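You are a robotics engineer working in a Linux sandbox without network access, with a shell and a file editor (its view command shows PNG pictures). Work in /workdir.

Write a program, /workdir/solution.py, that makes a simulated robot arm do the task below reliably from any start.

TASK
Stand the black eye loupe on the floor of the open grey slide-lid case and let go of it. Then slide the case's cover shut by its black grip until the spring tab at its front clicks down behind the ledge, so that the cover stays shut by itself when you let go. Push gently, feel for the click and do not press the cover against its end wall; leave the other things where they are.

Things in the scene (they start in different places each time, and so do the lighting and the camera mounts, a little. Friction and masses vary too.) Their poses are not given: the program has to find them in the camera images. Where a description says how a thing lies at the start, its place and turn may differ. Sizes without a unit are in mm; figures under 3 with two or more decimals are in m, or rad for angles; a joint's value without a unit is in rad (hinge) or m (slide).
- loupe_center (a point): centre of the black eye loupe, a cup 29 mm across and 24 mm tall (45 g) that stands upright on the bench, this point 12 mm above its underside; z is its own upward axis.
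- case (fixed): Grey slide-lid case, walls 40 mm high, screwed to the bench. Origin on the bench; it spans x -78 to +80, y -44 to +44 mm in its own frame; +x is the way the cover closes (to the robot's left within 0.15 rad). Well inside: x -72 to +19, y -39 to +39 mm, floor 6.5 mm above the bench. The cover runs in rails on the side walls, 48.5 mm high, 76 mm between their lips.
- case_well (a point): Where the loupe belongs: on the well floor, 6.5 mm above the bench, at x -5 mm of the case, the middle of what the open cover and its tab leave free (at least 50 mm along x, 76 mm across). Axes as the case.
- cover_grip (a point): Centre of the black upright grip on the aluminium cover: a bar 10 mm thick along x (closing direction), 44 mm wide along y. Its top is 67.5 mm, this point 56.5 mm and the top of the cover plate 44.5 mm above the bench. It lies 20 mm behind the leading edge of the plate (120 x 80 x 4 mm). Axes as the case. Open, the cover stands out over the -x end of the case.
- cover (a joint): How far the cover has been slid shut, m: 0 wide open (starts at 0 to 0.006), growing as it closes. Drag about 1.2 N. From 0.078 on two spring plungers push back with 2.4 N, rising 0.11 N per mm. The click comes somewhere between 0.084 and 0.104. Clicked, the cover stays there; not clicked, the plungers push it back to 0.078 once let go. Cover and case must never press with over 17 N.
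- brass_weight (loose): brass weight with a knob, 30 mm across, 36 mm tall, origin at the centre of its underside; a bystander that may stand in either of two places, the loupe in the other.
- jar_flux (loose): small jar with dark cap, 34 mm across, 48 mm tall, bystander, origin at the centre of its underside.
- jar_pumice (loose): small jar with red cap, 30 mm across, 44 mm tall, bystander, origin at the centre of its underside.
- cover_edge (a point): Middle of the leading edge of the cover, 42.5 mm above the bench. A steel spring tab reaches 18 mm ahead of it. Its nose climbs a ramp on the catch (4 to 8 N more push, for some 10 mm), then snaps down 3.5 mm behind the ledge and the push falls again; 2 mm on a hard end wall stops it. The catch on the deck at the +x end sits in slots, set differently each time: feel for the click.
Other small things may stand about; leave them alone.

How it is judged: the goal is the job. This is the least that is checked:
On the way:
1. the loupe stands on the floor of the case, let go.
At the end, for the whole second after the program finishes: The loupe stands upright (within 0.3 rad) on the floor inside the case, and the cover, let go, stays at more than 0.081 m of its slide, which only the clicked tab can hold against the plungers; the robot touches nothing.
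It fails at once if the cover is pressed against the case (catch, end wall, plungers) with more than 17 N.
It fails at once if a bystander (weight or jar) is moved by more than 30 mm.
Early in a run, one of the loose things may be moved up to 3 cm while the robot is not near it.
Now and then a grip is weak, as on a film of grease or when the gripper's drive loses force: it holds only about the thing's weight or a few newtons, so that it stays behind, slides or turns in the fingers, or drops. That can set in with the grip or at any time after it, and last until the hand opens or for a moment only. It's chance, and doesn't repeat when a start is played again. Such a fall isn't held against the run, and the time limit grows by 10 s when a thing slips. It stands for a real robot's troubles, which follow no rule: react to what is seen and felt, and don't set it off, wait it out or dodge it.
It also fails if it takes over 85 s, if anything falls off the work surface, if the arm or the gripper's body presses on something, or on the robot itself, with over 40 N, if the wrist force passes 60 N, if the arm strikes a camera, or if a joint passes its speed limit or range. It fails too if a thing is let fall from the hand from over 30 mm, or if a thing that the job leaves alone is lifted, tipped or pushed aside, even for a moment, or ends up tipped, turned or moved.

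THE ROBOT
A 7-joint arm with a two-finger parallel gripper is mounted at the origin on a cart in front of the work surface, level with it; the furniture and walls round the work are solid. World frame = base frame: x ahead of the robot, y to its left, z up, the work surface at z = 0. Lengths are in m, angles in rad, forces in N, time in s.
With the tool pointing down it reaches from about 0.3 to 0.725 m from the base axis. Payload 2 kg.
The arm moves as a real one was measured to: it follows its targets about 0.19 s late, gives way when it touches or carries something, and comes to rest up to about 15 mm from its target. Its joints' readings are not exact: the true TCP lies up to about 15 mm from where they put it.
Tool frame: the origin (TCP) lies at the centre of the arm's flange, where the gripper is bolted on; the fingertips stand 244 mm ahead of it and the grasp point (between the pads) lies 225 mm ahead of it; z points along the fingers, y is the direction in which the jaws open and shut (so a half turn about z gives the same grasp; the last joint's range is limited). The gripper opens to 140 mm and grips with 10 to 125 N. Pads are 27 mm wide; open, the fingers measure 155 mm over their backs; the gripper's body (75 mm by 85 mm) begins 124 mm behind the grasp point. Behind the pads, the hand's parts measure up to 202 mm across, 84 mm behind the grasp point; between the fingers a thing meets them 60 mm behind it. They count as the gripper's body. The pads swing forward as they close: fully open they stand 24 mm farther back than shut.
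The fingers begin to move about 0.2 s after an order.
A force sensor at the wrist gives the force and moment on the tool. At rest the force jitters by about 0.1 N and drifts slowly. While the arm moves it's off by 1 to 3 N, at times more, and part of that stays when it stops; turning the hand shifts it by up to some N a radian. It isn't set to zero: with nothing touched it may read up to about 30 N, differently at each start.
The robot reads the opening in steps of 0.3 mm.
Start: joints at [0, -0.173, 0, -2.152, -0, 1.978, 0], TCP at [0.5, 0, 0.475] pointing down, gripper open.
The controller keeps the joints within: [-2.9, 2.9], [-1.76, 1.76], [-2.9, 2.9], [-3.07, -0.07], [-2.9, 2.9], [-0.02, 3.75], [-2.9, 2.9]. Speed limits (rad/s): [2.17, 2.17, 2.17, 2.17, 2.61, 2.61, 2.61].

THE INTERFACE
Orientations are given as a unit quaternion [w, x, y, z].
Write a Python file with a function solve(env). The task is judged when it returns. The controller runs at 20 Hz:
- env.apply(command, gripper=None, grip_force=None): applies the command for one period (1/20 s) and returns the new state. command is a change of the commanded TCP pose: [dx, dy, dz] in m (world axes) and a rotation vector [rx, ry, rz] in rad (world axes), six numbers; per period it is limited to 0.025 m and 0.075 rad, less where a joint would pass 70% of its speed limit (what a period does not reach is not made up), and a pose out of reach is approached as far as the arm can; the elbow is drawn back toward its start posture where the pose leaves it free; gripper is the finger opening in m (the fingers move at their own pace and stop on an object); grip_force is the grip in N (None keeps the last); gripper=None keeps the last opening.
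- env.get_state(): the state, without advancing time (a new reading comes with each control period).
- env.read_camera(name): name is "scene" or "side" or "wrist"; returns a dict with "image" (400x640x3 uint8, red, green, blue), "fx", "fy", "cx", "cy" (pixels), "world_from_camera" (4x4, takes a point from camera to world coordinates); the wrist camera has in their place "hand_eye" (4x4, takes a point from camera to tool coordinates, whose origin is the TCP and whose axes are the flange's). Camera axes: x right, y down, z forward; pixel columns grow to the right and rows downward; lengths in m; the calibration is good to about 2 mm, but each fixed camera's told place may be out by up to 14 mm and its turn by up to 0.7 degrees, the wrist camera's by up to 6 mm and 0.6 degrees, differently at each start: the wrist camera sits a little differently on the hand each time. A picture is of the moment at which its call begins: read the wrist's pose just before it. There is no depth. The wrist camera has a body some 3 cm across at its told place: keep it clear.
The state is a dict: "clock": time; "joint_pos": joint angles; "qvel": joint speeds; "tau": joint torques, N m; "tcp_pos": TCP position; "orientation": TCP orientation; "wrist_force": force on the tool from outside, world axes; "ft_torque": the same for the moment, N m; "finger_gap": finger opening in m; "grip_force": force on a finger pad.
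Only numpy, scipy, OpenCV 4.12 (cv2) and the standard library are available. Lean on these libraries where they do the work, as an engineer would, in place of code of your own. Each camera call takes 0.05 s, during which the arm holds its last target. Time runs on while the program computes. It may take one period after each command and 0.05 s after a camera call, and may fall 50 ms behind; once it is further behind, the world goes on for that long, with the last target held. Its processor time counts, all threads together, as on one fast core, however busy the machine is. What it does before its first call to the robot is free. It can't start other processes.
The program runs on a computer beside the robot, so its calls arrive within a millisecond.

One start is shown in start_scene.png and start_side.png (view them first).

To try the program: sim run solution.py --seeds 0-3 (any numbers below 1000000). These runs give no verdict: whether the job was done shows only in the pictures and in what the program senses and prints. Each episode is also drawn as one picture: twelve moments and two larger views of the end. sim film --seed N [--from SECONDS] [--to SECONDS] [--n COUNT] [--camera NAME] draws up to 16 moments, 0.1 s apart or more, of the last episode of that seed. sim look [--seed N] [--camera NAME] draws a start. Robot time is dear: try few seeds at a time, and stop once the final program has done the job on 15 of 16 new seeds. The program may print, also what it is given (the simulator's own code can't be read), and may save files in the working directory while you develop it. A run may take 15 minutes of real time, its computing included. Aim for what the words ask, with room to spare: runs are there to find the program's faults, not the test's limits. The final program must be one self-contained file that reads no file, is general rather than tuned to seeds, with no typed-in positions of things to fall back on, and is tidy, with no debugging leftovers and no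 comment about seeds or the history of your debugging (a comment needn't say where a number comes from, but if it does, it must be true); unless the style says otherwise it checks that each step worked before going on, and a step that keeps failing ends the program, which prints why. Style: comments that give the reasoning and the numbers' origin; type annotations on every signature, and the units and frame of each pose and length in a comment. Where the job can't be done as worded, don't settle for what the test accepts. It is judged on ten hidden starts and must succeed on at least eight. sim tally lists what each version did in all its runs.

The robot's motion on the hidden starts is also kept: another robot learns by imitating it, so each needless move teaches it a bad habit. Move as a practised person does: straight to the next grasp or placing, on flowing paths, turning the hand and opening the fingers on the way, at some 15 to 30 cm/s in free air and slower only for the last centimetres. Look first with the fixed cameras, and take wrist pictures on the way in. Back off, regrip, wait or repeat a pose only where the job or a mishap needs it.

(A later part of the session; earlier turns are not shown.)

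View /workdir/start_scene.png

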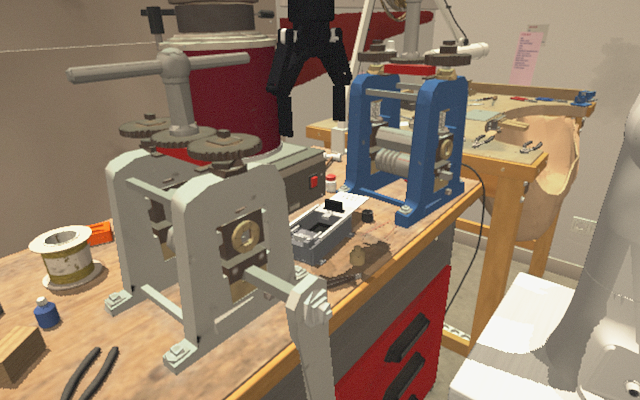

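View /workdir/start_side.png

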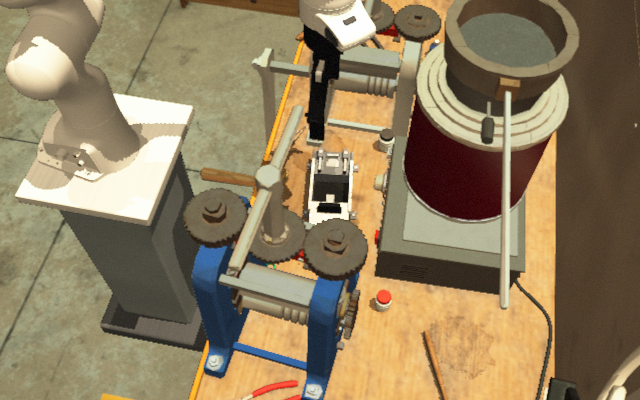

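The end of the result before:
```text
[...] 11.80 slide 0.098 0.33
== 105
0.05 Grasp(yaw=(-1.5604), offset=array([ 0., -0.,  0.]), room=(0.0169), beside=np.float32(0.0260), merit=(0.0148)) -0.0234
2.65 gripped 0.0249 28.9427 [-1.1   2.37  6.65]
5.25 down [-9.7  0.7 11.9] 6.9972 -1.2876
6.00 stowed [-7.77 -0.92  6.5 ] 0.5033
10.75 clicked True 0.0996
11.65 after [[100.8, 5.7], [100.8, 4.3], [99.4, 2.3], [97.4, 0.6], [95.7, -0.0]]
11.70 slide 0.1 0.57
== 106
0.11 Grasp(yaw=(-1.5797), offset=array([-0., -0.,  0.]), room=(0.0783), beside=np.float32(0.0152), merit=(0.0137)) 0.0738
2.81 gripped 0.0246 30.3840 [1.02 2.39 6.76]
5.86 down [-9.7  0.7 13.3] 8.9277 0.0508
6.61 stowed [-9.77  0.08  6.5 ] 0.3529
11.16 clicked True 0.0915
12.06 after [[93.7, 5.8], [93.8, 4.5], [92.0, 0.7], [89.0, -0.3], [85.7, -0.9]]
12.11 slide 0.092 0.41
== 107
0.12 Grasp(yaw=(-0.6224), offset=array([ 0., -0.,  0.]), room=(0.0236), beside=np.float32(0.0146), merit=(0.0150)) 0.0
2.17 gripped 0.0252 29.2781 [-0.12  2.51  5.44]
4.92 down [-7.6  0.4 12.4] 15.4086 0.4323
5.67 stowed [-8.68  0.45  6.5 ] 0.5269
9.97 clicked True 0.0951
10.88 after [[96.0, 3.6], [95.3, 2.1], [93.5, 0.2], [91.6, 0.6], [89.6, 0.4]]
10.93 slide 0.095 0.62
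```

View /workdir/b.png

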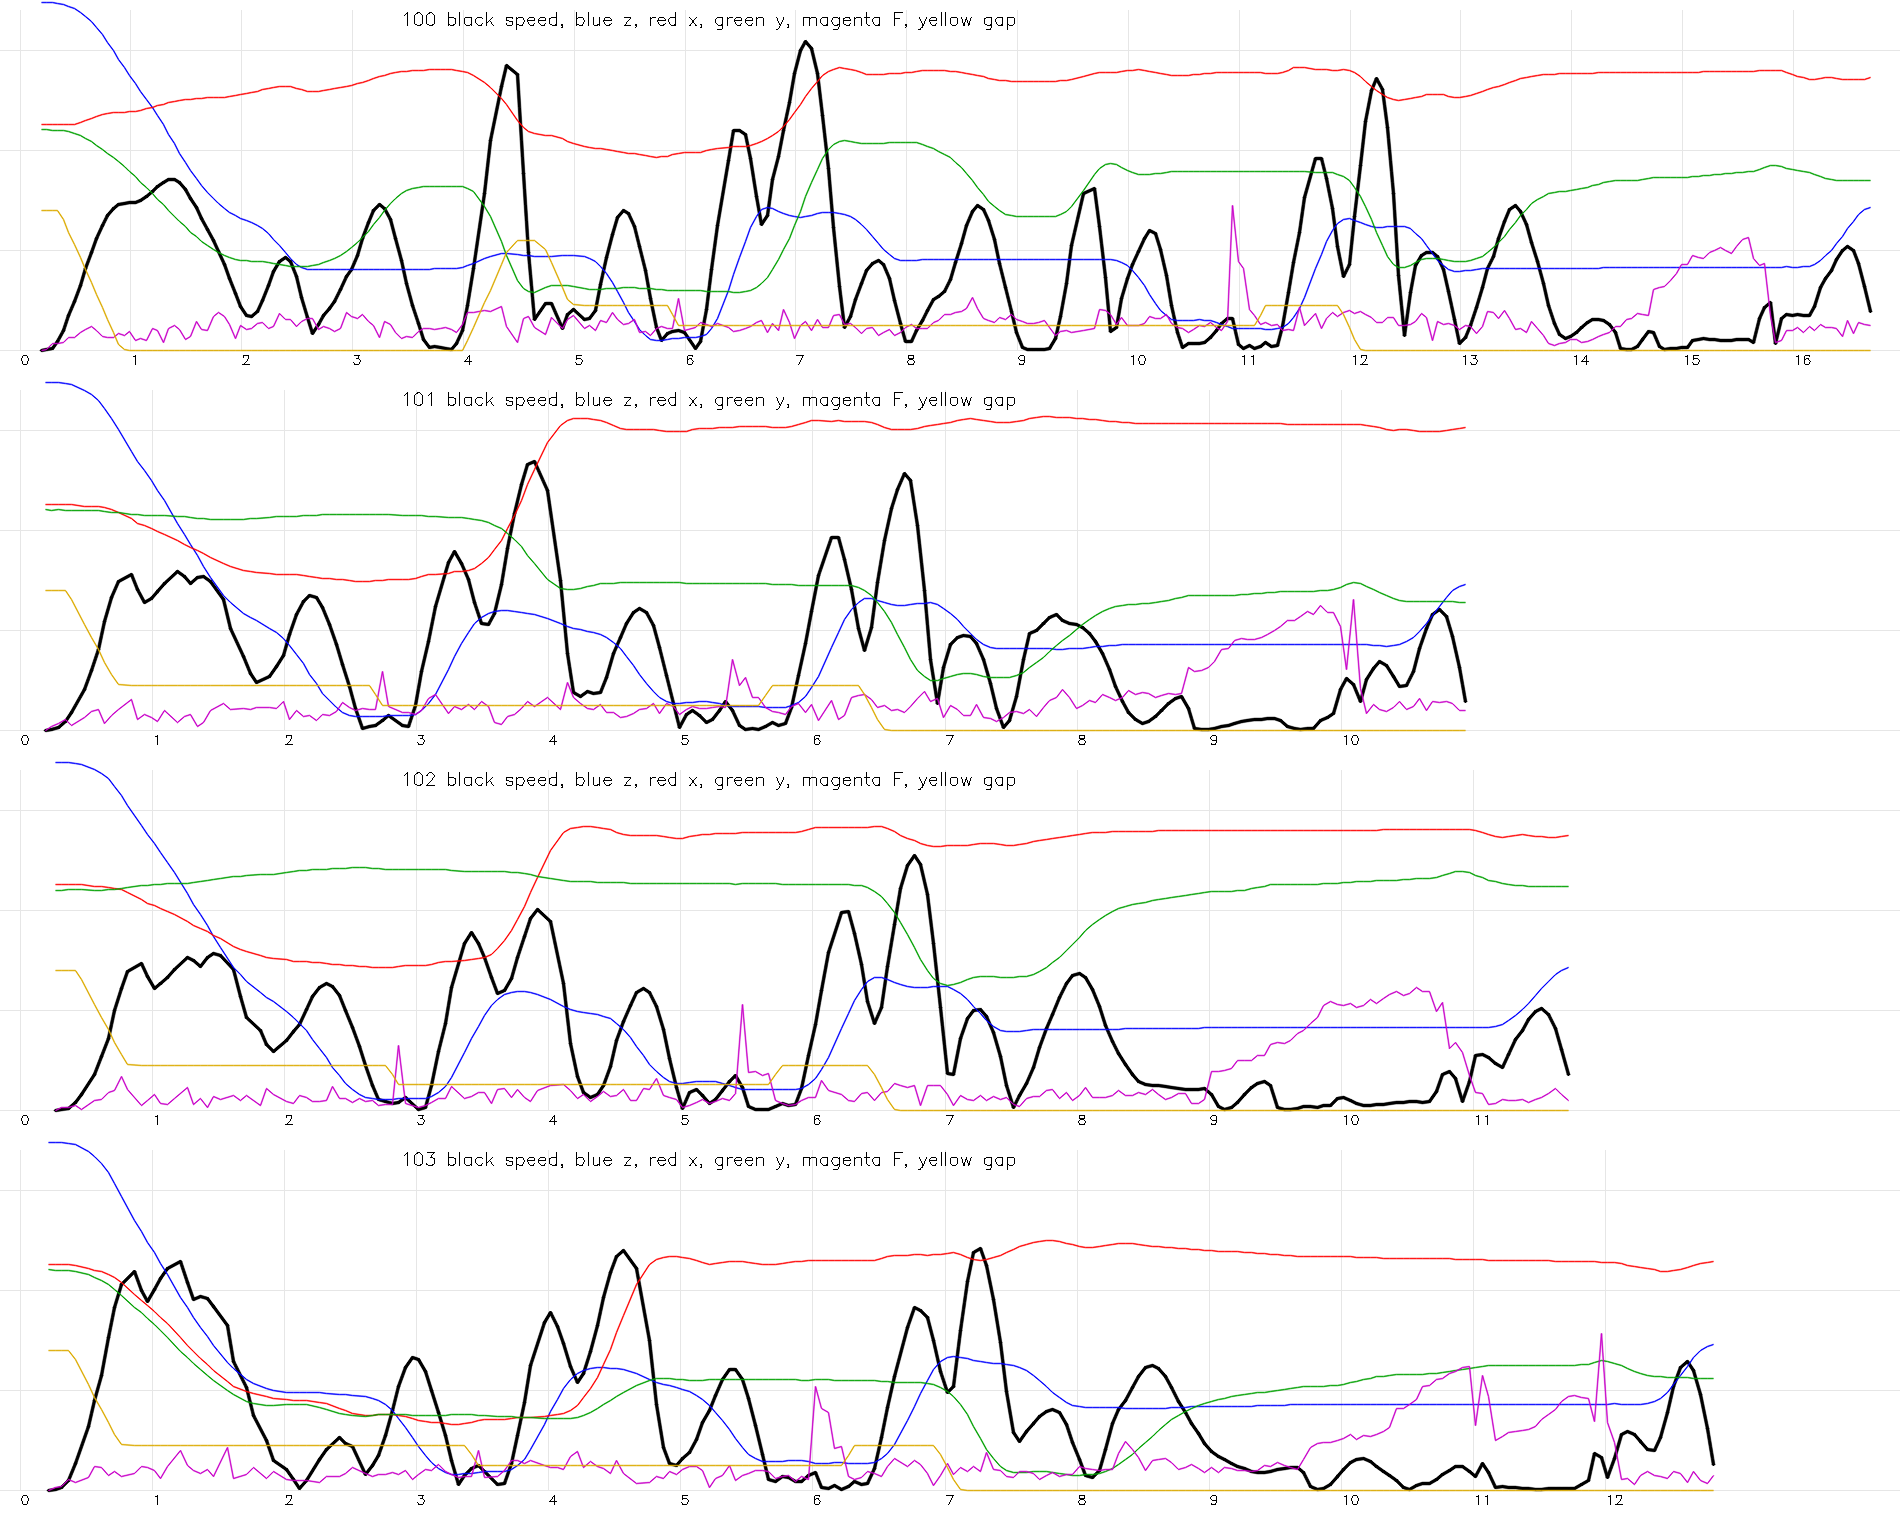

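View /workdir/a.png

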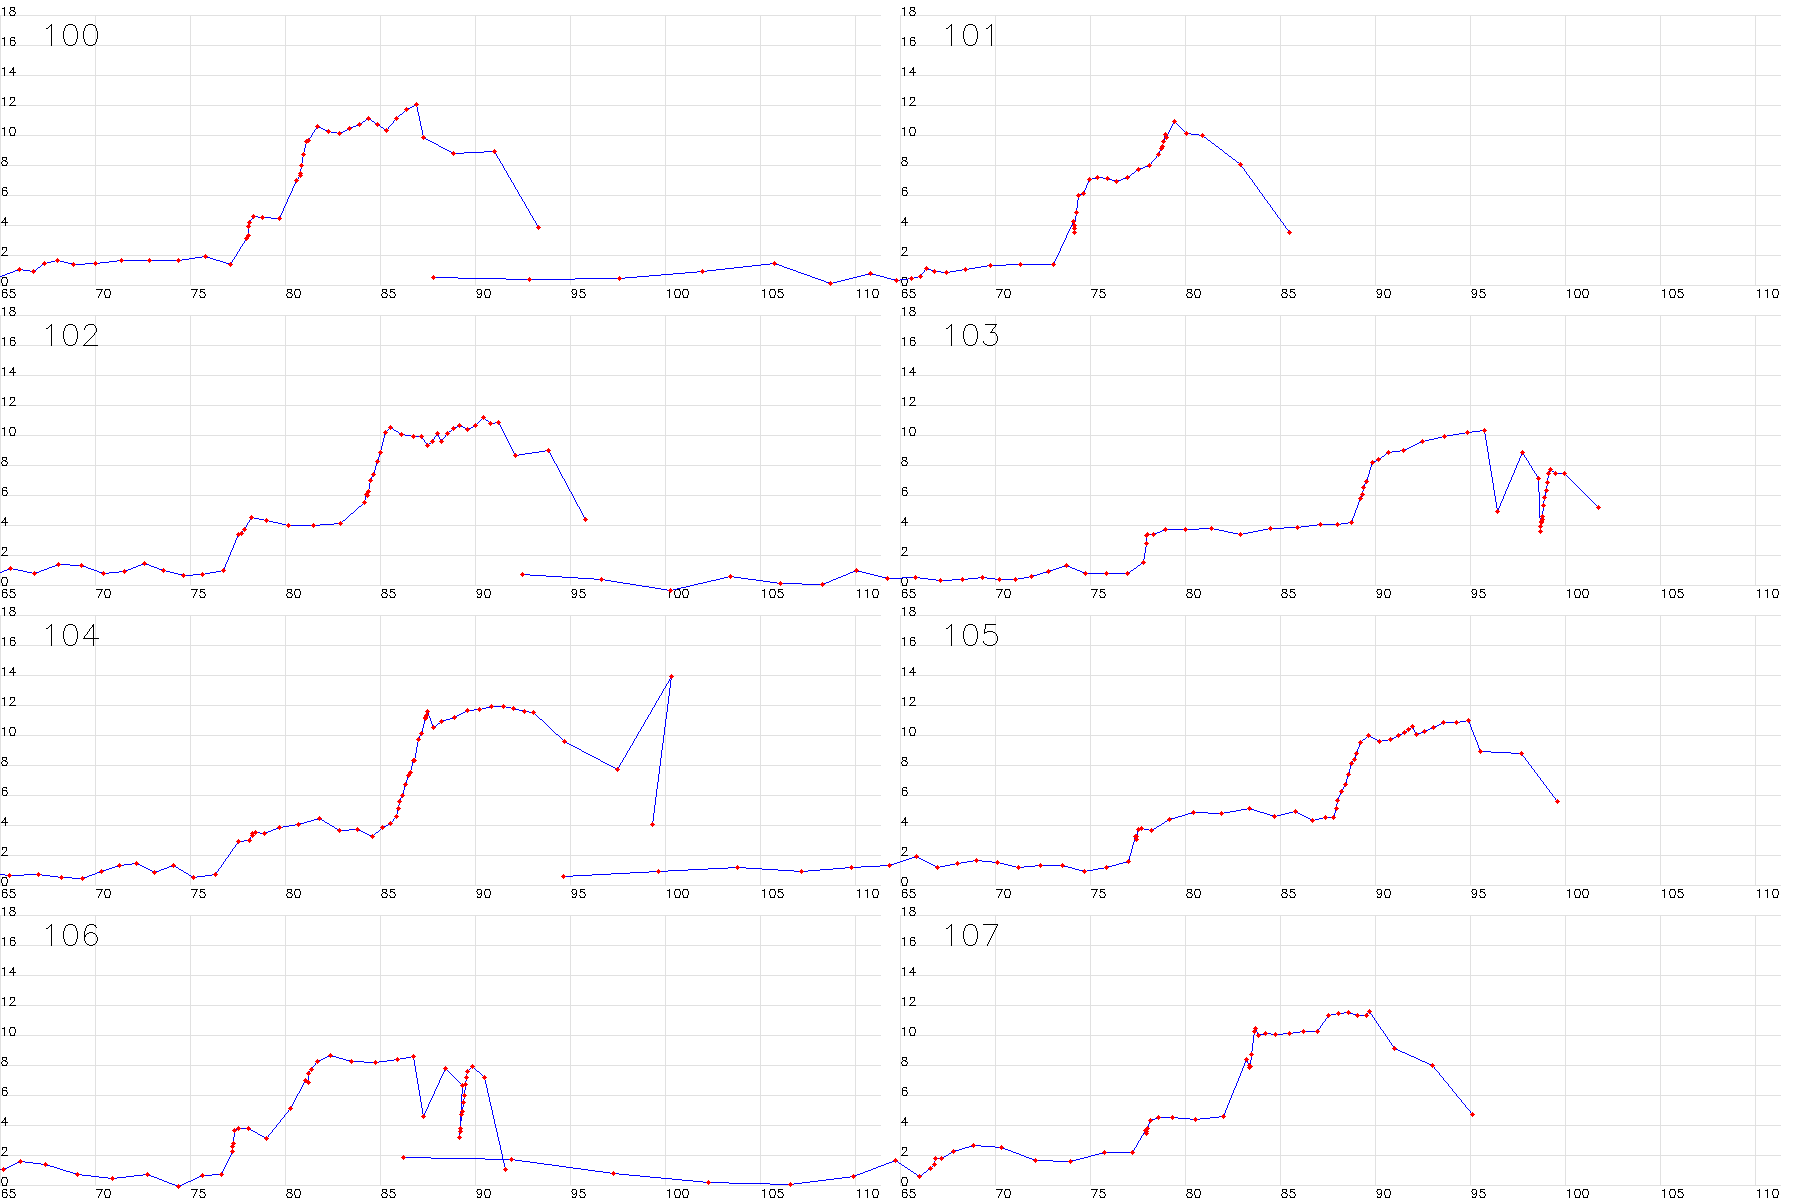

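```bash
cd /workdir; python3 - <<'E'
import numpy as np
for s in (3,5,6,4,11,28,48,*range(100,108)):
    L=[l for l in open(f'data/run_{s}.txt') if ' push ' in l]
    d=np.array([[float(l.split()[k]) for k in (0,2,3)] for l in L]);x,f=d[:,1],d[:,2]
    k=[l.split()[-1]!='None' for l in L].index(True)-(s>6 or s==4)
    pl=1.2+(x>77)*(2.4+.11*(x-78));ex=f-pl;lv=np.convolve(ex,np.ones(4)/4)[:len(x)]
    j=k-2
    while lv[j]>2: j-=1
    rest=[float(l.split()[2])*1e3 for l in open(f'data/run_{s}.txt') if ' slide ' in l]
    print(s,f'foot {x[j+1]:.1f} extra {np.mean(ex[k-4:k]):.1f}',' '.join(f'{a-x[j+1]:.1f}/{b:.1f}' for a,b in zip(x[k-3:k+5],ex[k-3:k+5])),'rest',np.round(np.array(rest)-x[j+1],1))
E
```

```text
3 foot 79.3 extra 4.9 5.6/5.9 6.2/5.8 6.8/1.7 8.6/3.7 10.4/-2.9 11.3/-2.6 10.9/-2.8 10.8/-4.3 rest []
5 foot 90.6 extra 5.6 6.1/6.4 6.6/6.8 7.5/3.3 9.4/4.5 11.1/-2.4 11.7/-3.0 10.9/-5.7 11.0/-4.6 rest []
6 foot 76.2 extra 5.9 6.2/7.2 7.0/7.2 7.6/2.9 9.5/5.2 11.2/0.7 11.9/-1.8 11.5/-3.7 11.6/-4.2 rest []
4 foot 86.7 extra 5.3 5.2/4.9 5.5/5.4 6.1/5.7 6.8/0.9 8.8/4.1 10.8/-2.2 rest [11.3]
11 foot 83.8 extra 5.4 5.3/5.6 5.8/5.3 6.5/5.5 7.0/-0.2 8.6/3.7 9.8/1.0 10.1/-1.7 10.0/-2.3 rest [11.2]
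28 foot 78.6 extra 3.7 1.9/3.7 3.1/3.4 4.3/3.7 5.3/0.6 6.8/1.9 7.8/-1.9 7.6/-4.8 7.4/-4.9 rest [10.4]
48 foot 86.0 extra 5.2 5.4/5.2 5.8/5.3 6.4/5.0 7.2/0.6 9.2/3.8 11.0/-3.8 rest [12.]
100 foot 80.8 extra 6.6 5.6/7.2 6.1/7.5 6.5/5.2 8.1/4.0 10.2/3.8 12.5/-1.5 rest [11.2]
101 foot 74.2 extra 6.4 5.3/7.1 5.9/6.3 6.8/6.0 8.8/3.9 11.3/-0.9 rest [10.8]
102 foot 84.5 extra 5.9 6.0/6.2 6.4/5.7 6.8/5.8 7.6/3.5 9.4/3.6 11.3/-1.2 rest [11.5]
103 foot 89.9 extra 4.6 3.8/4.6 5.0/4.7 5.9/4.7 6.6/-0.7 7.9/3.1 8.8/1.2 8.8/-2.3 8.9/-2.0 rest [10.1]
104 foot 86.6 extra 6.5 5.4/6.7 6.0/6.4 6.5/6.2 8.1/4.2 10.9/2.0 13.8/7.9 12.7/-1.9 rest [11.4]
105 foot 88.8 extra 5.4 4.8/5.5 5.5/5.4 6.1/5.5 6.8/3.3 8.9/3.0 10.8/-0.4 rest [11.2]
106 foot 81.3 extra 3.9 3.5/3.8 4.7/3.9 5.5/4.0 6.0/-0.0 7.2/3.0 8.1/1.8 7.9/-1.7 8.0/-1.2 rest [10.7]
107 foot 83.4 extra 6.6 5.7/6.5 6.2/6.4 6.3/6.7 7.7/4.0 9.7/2.7 11.8/-0.8 rest [11.6]
```

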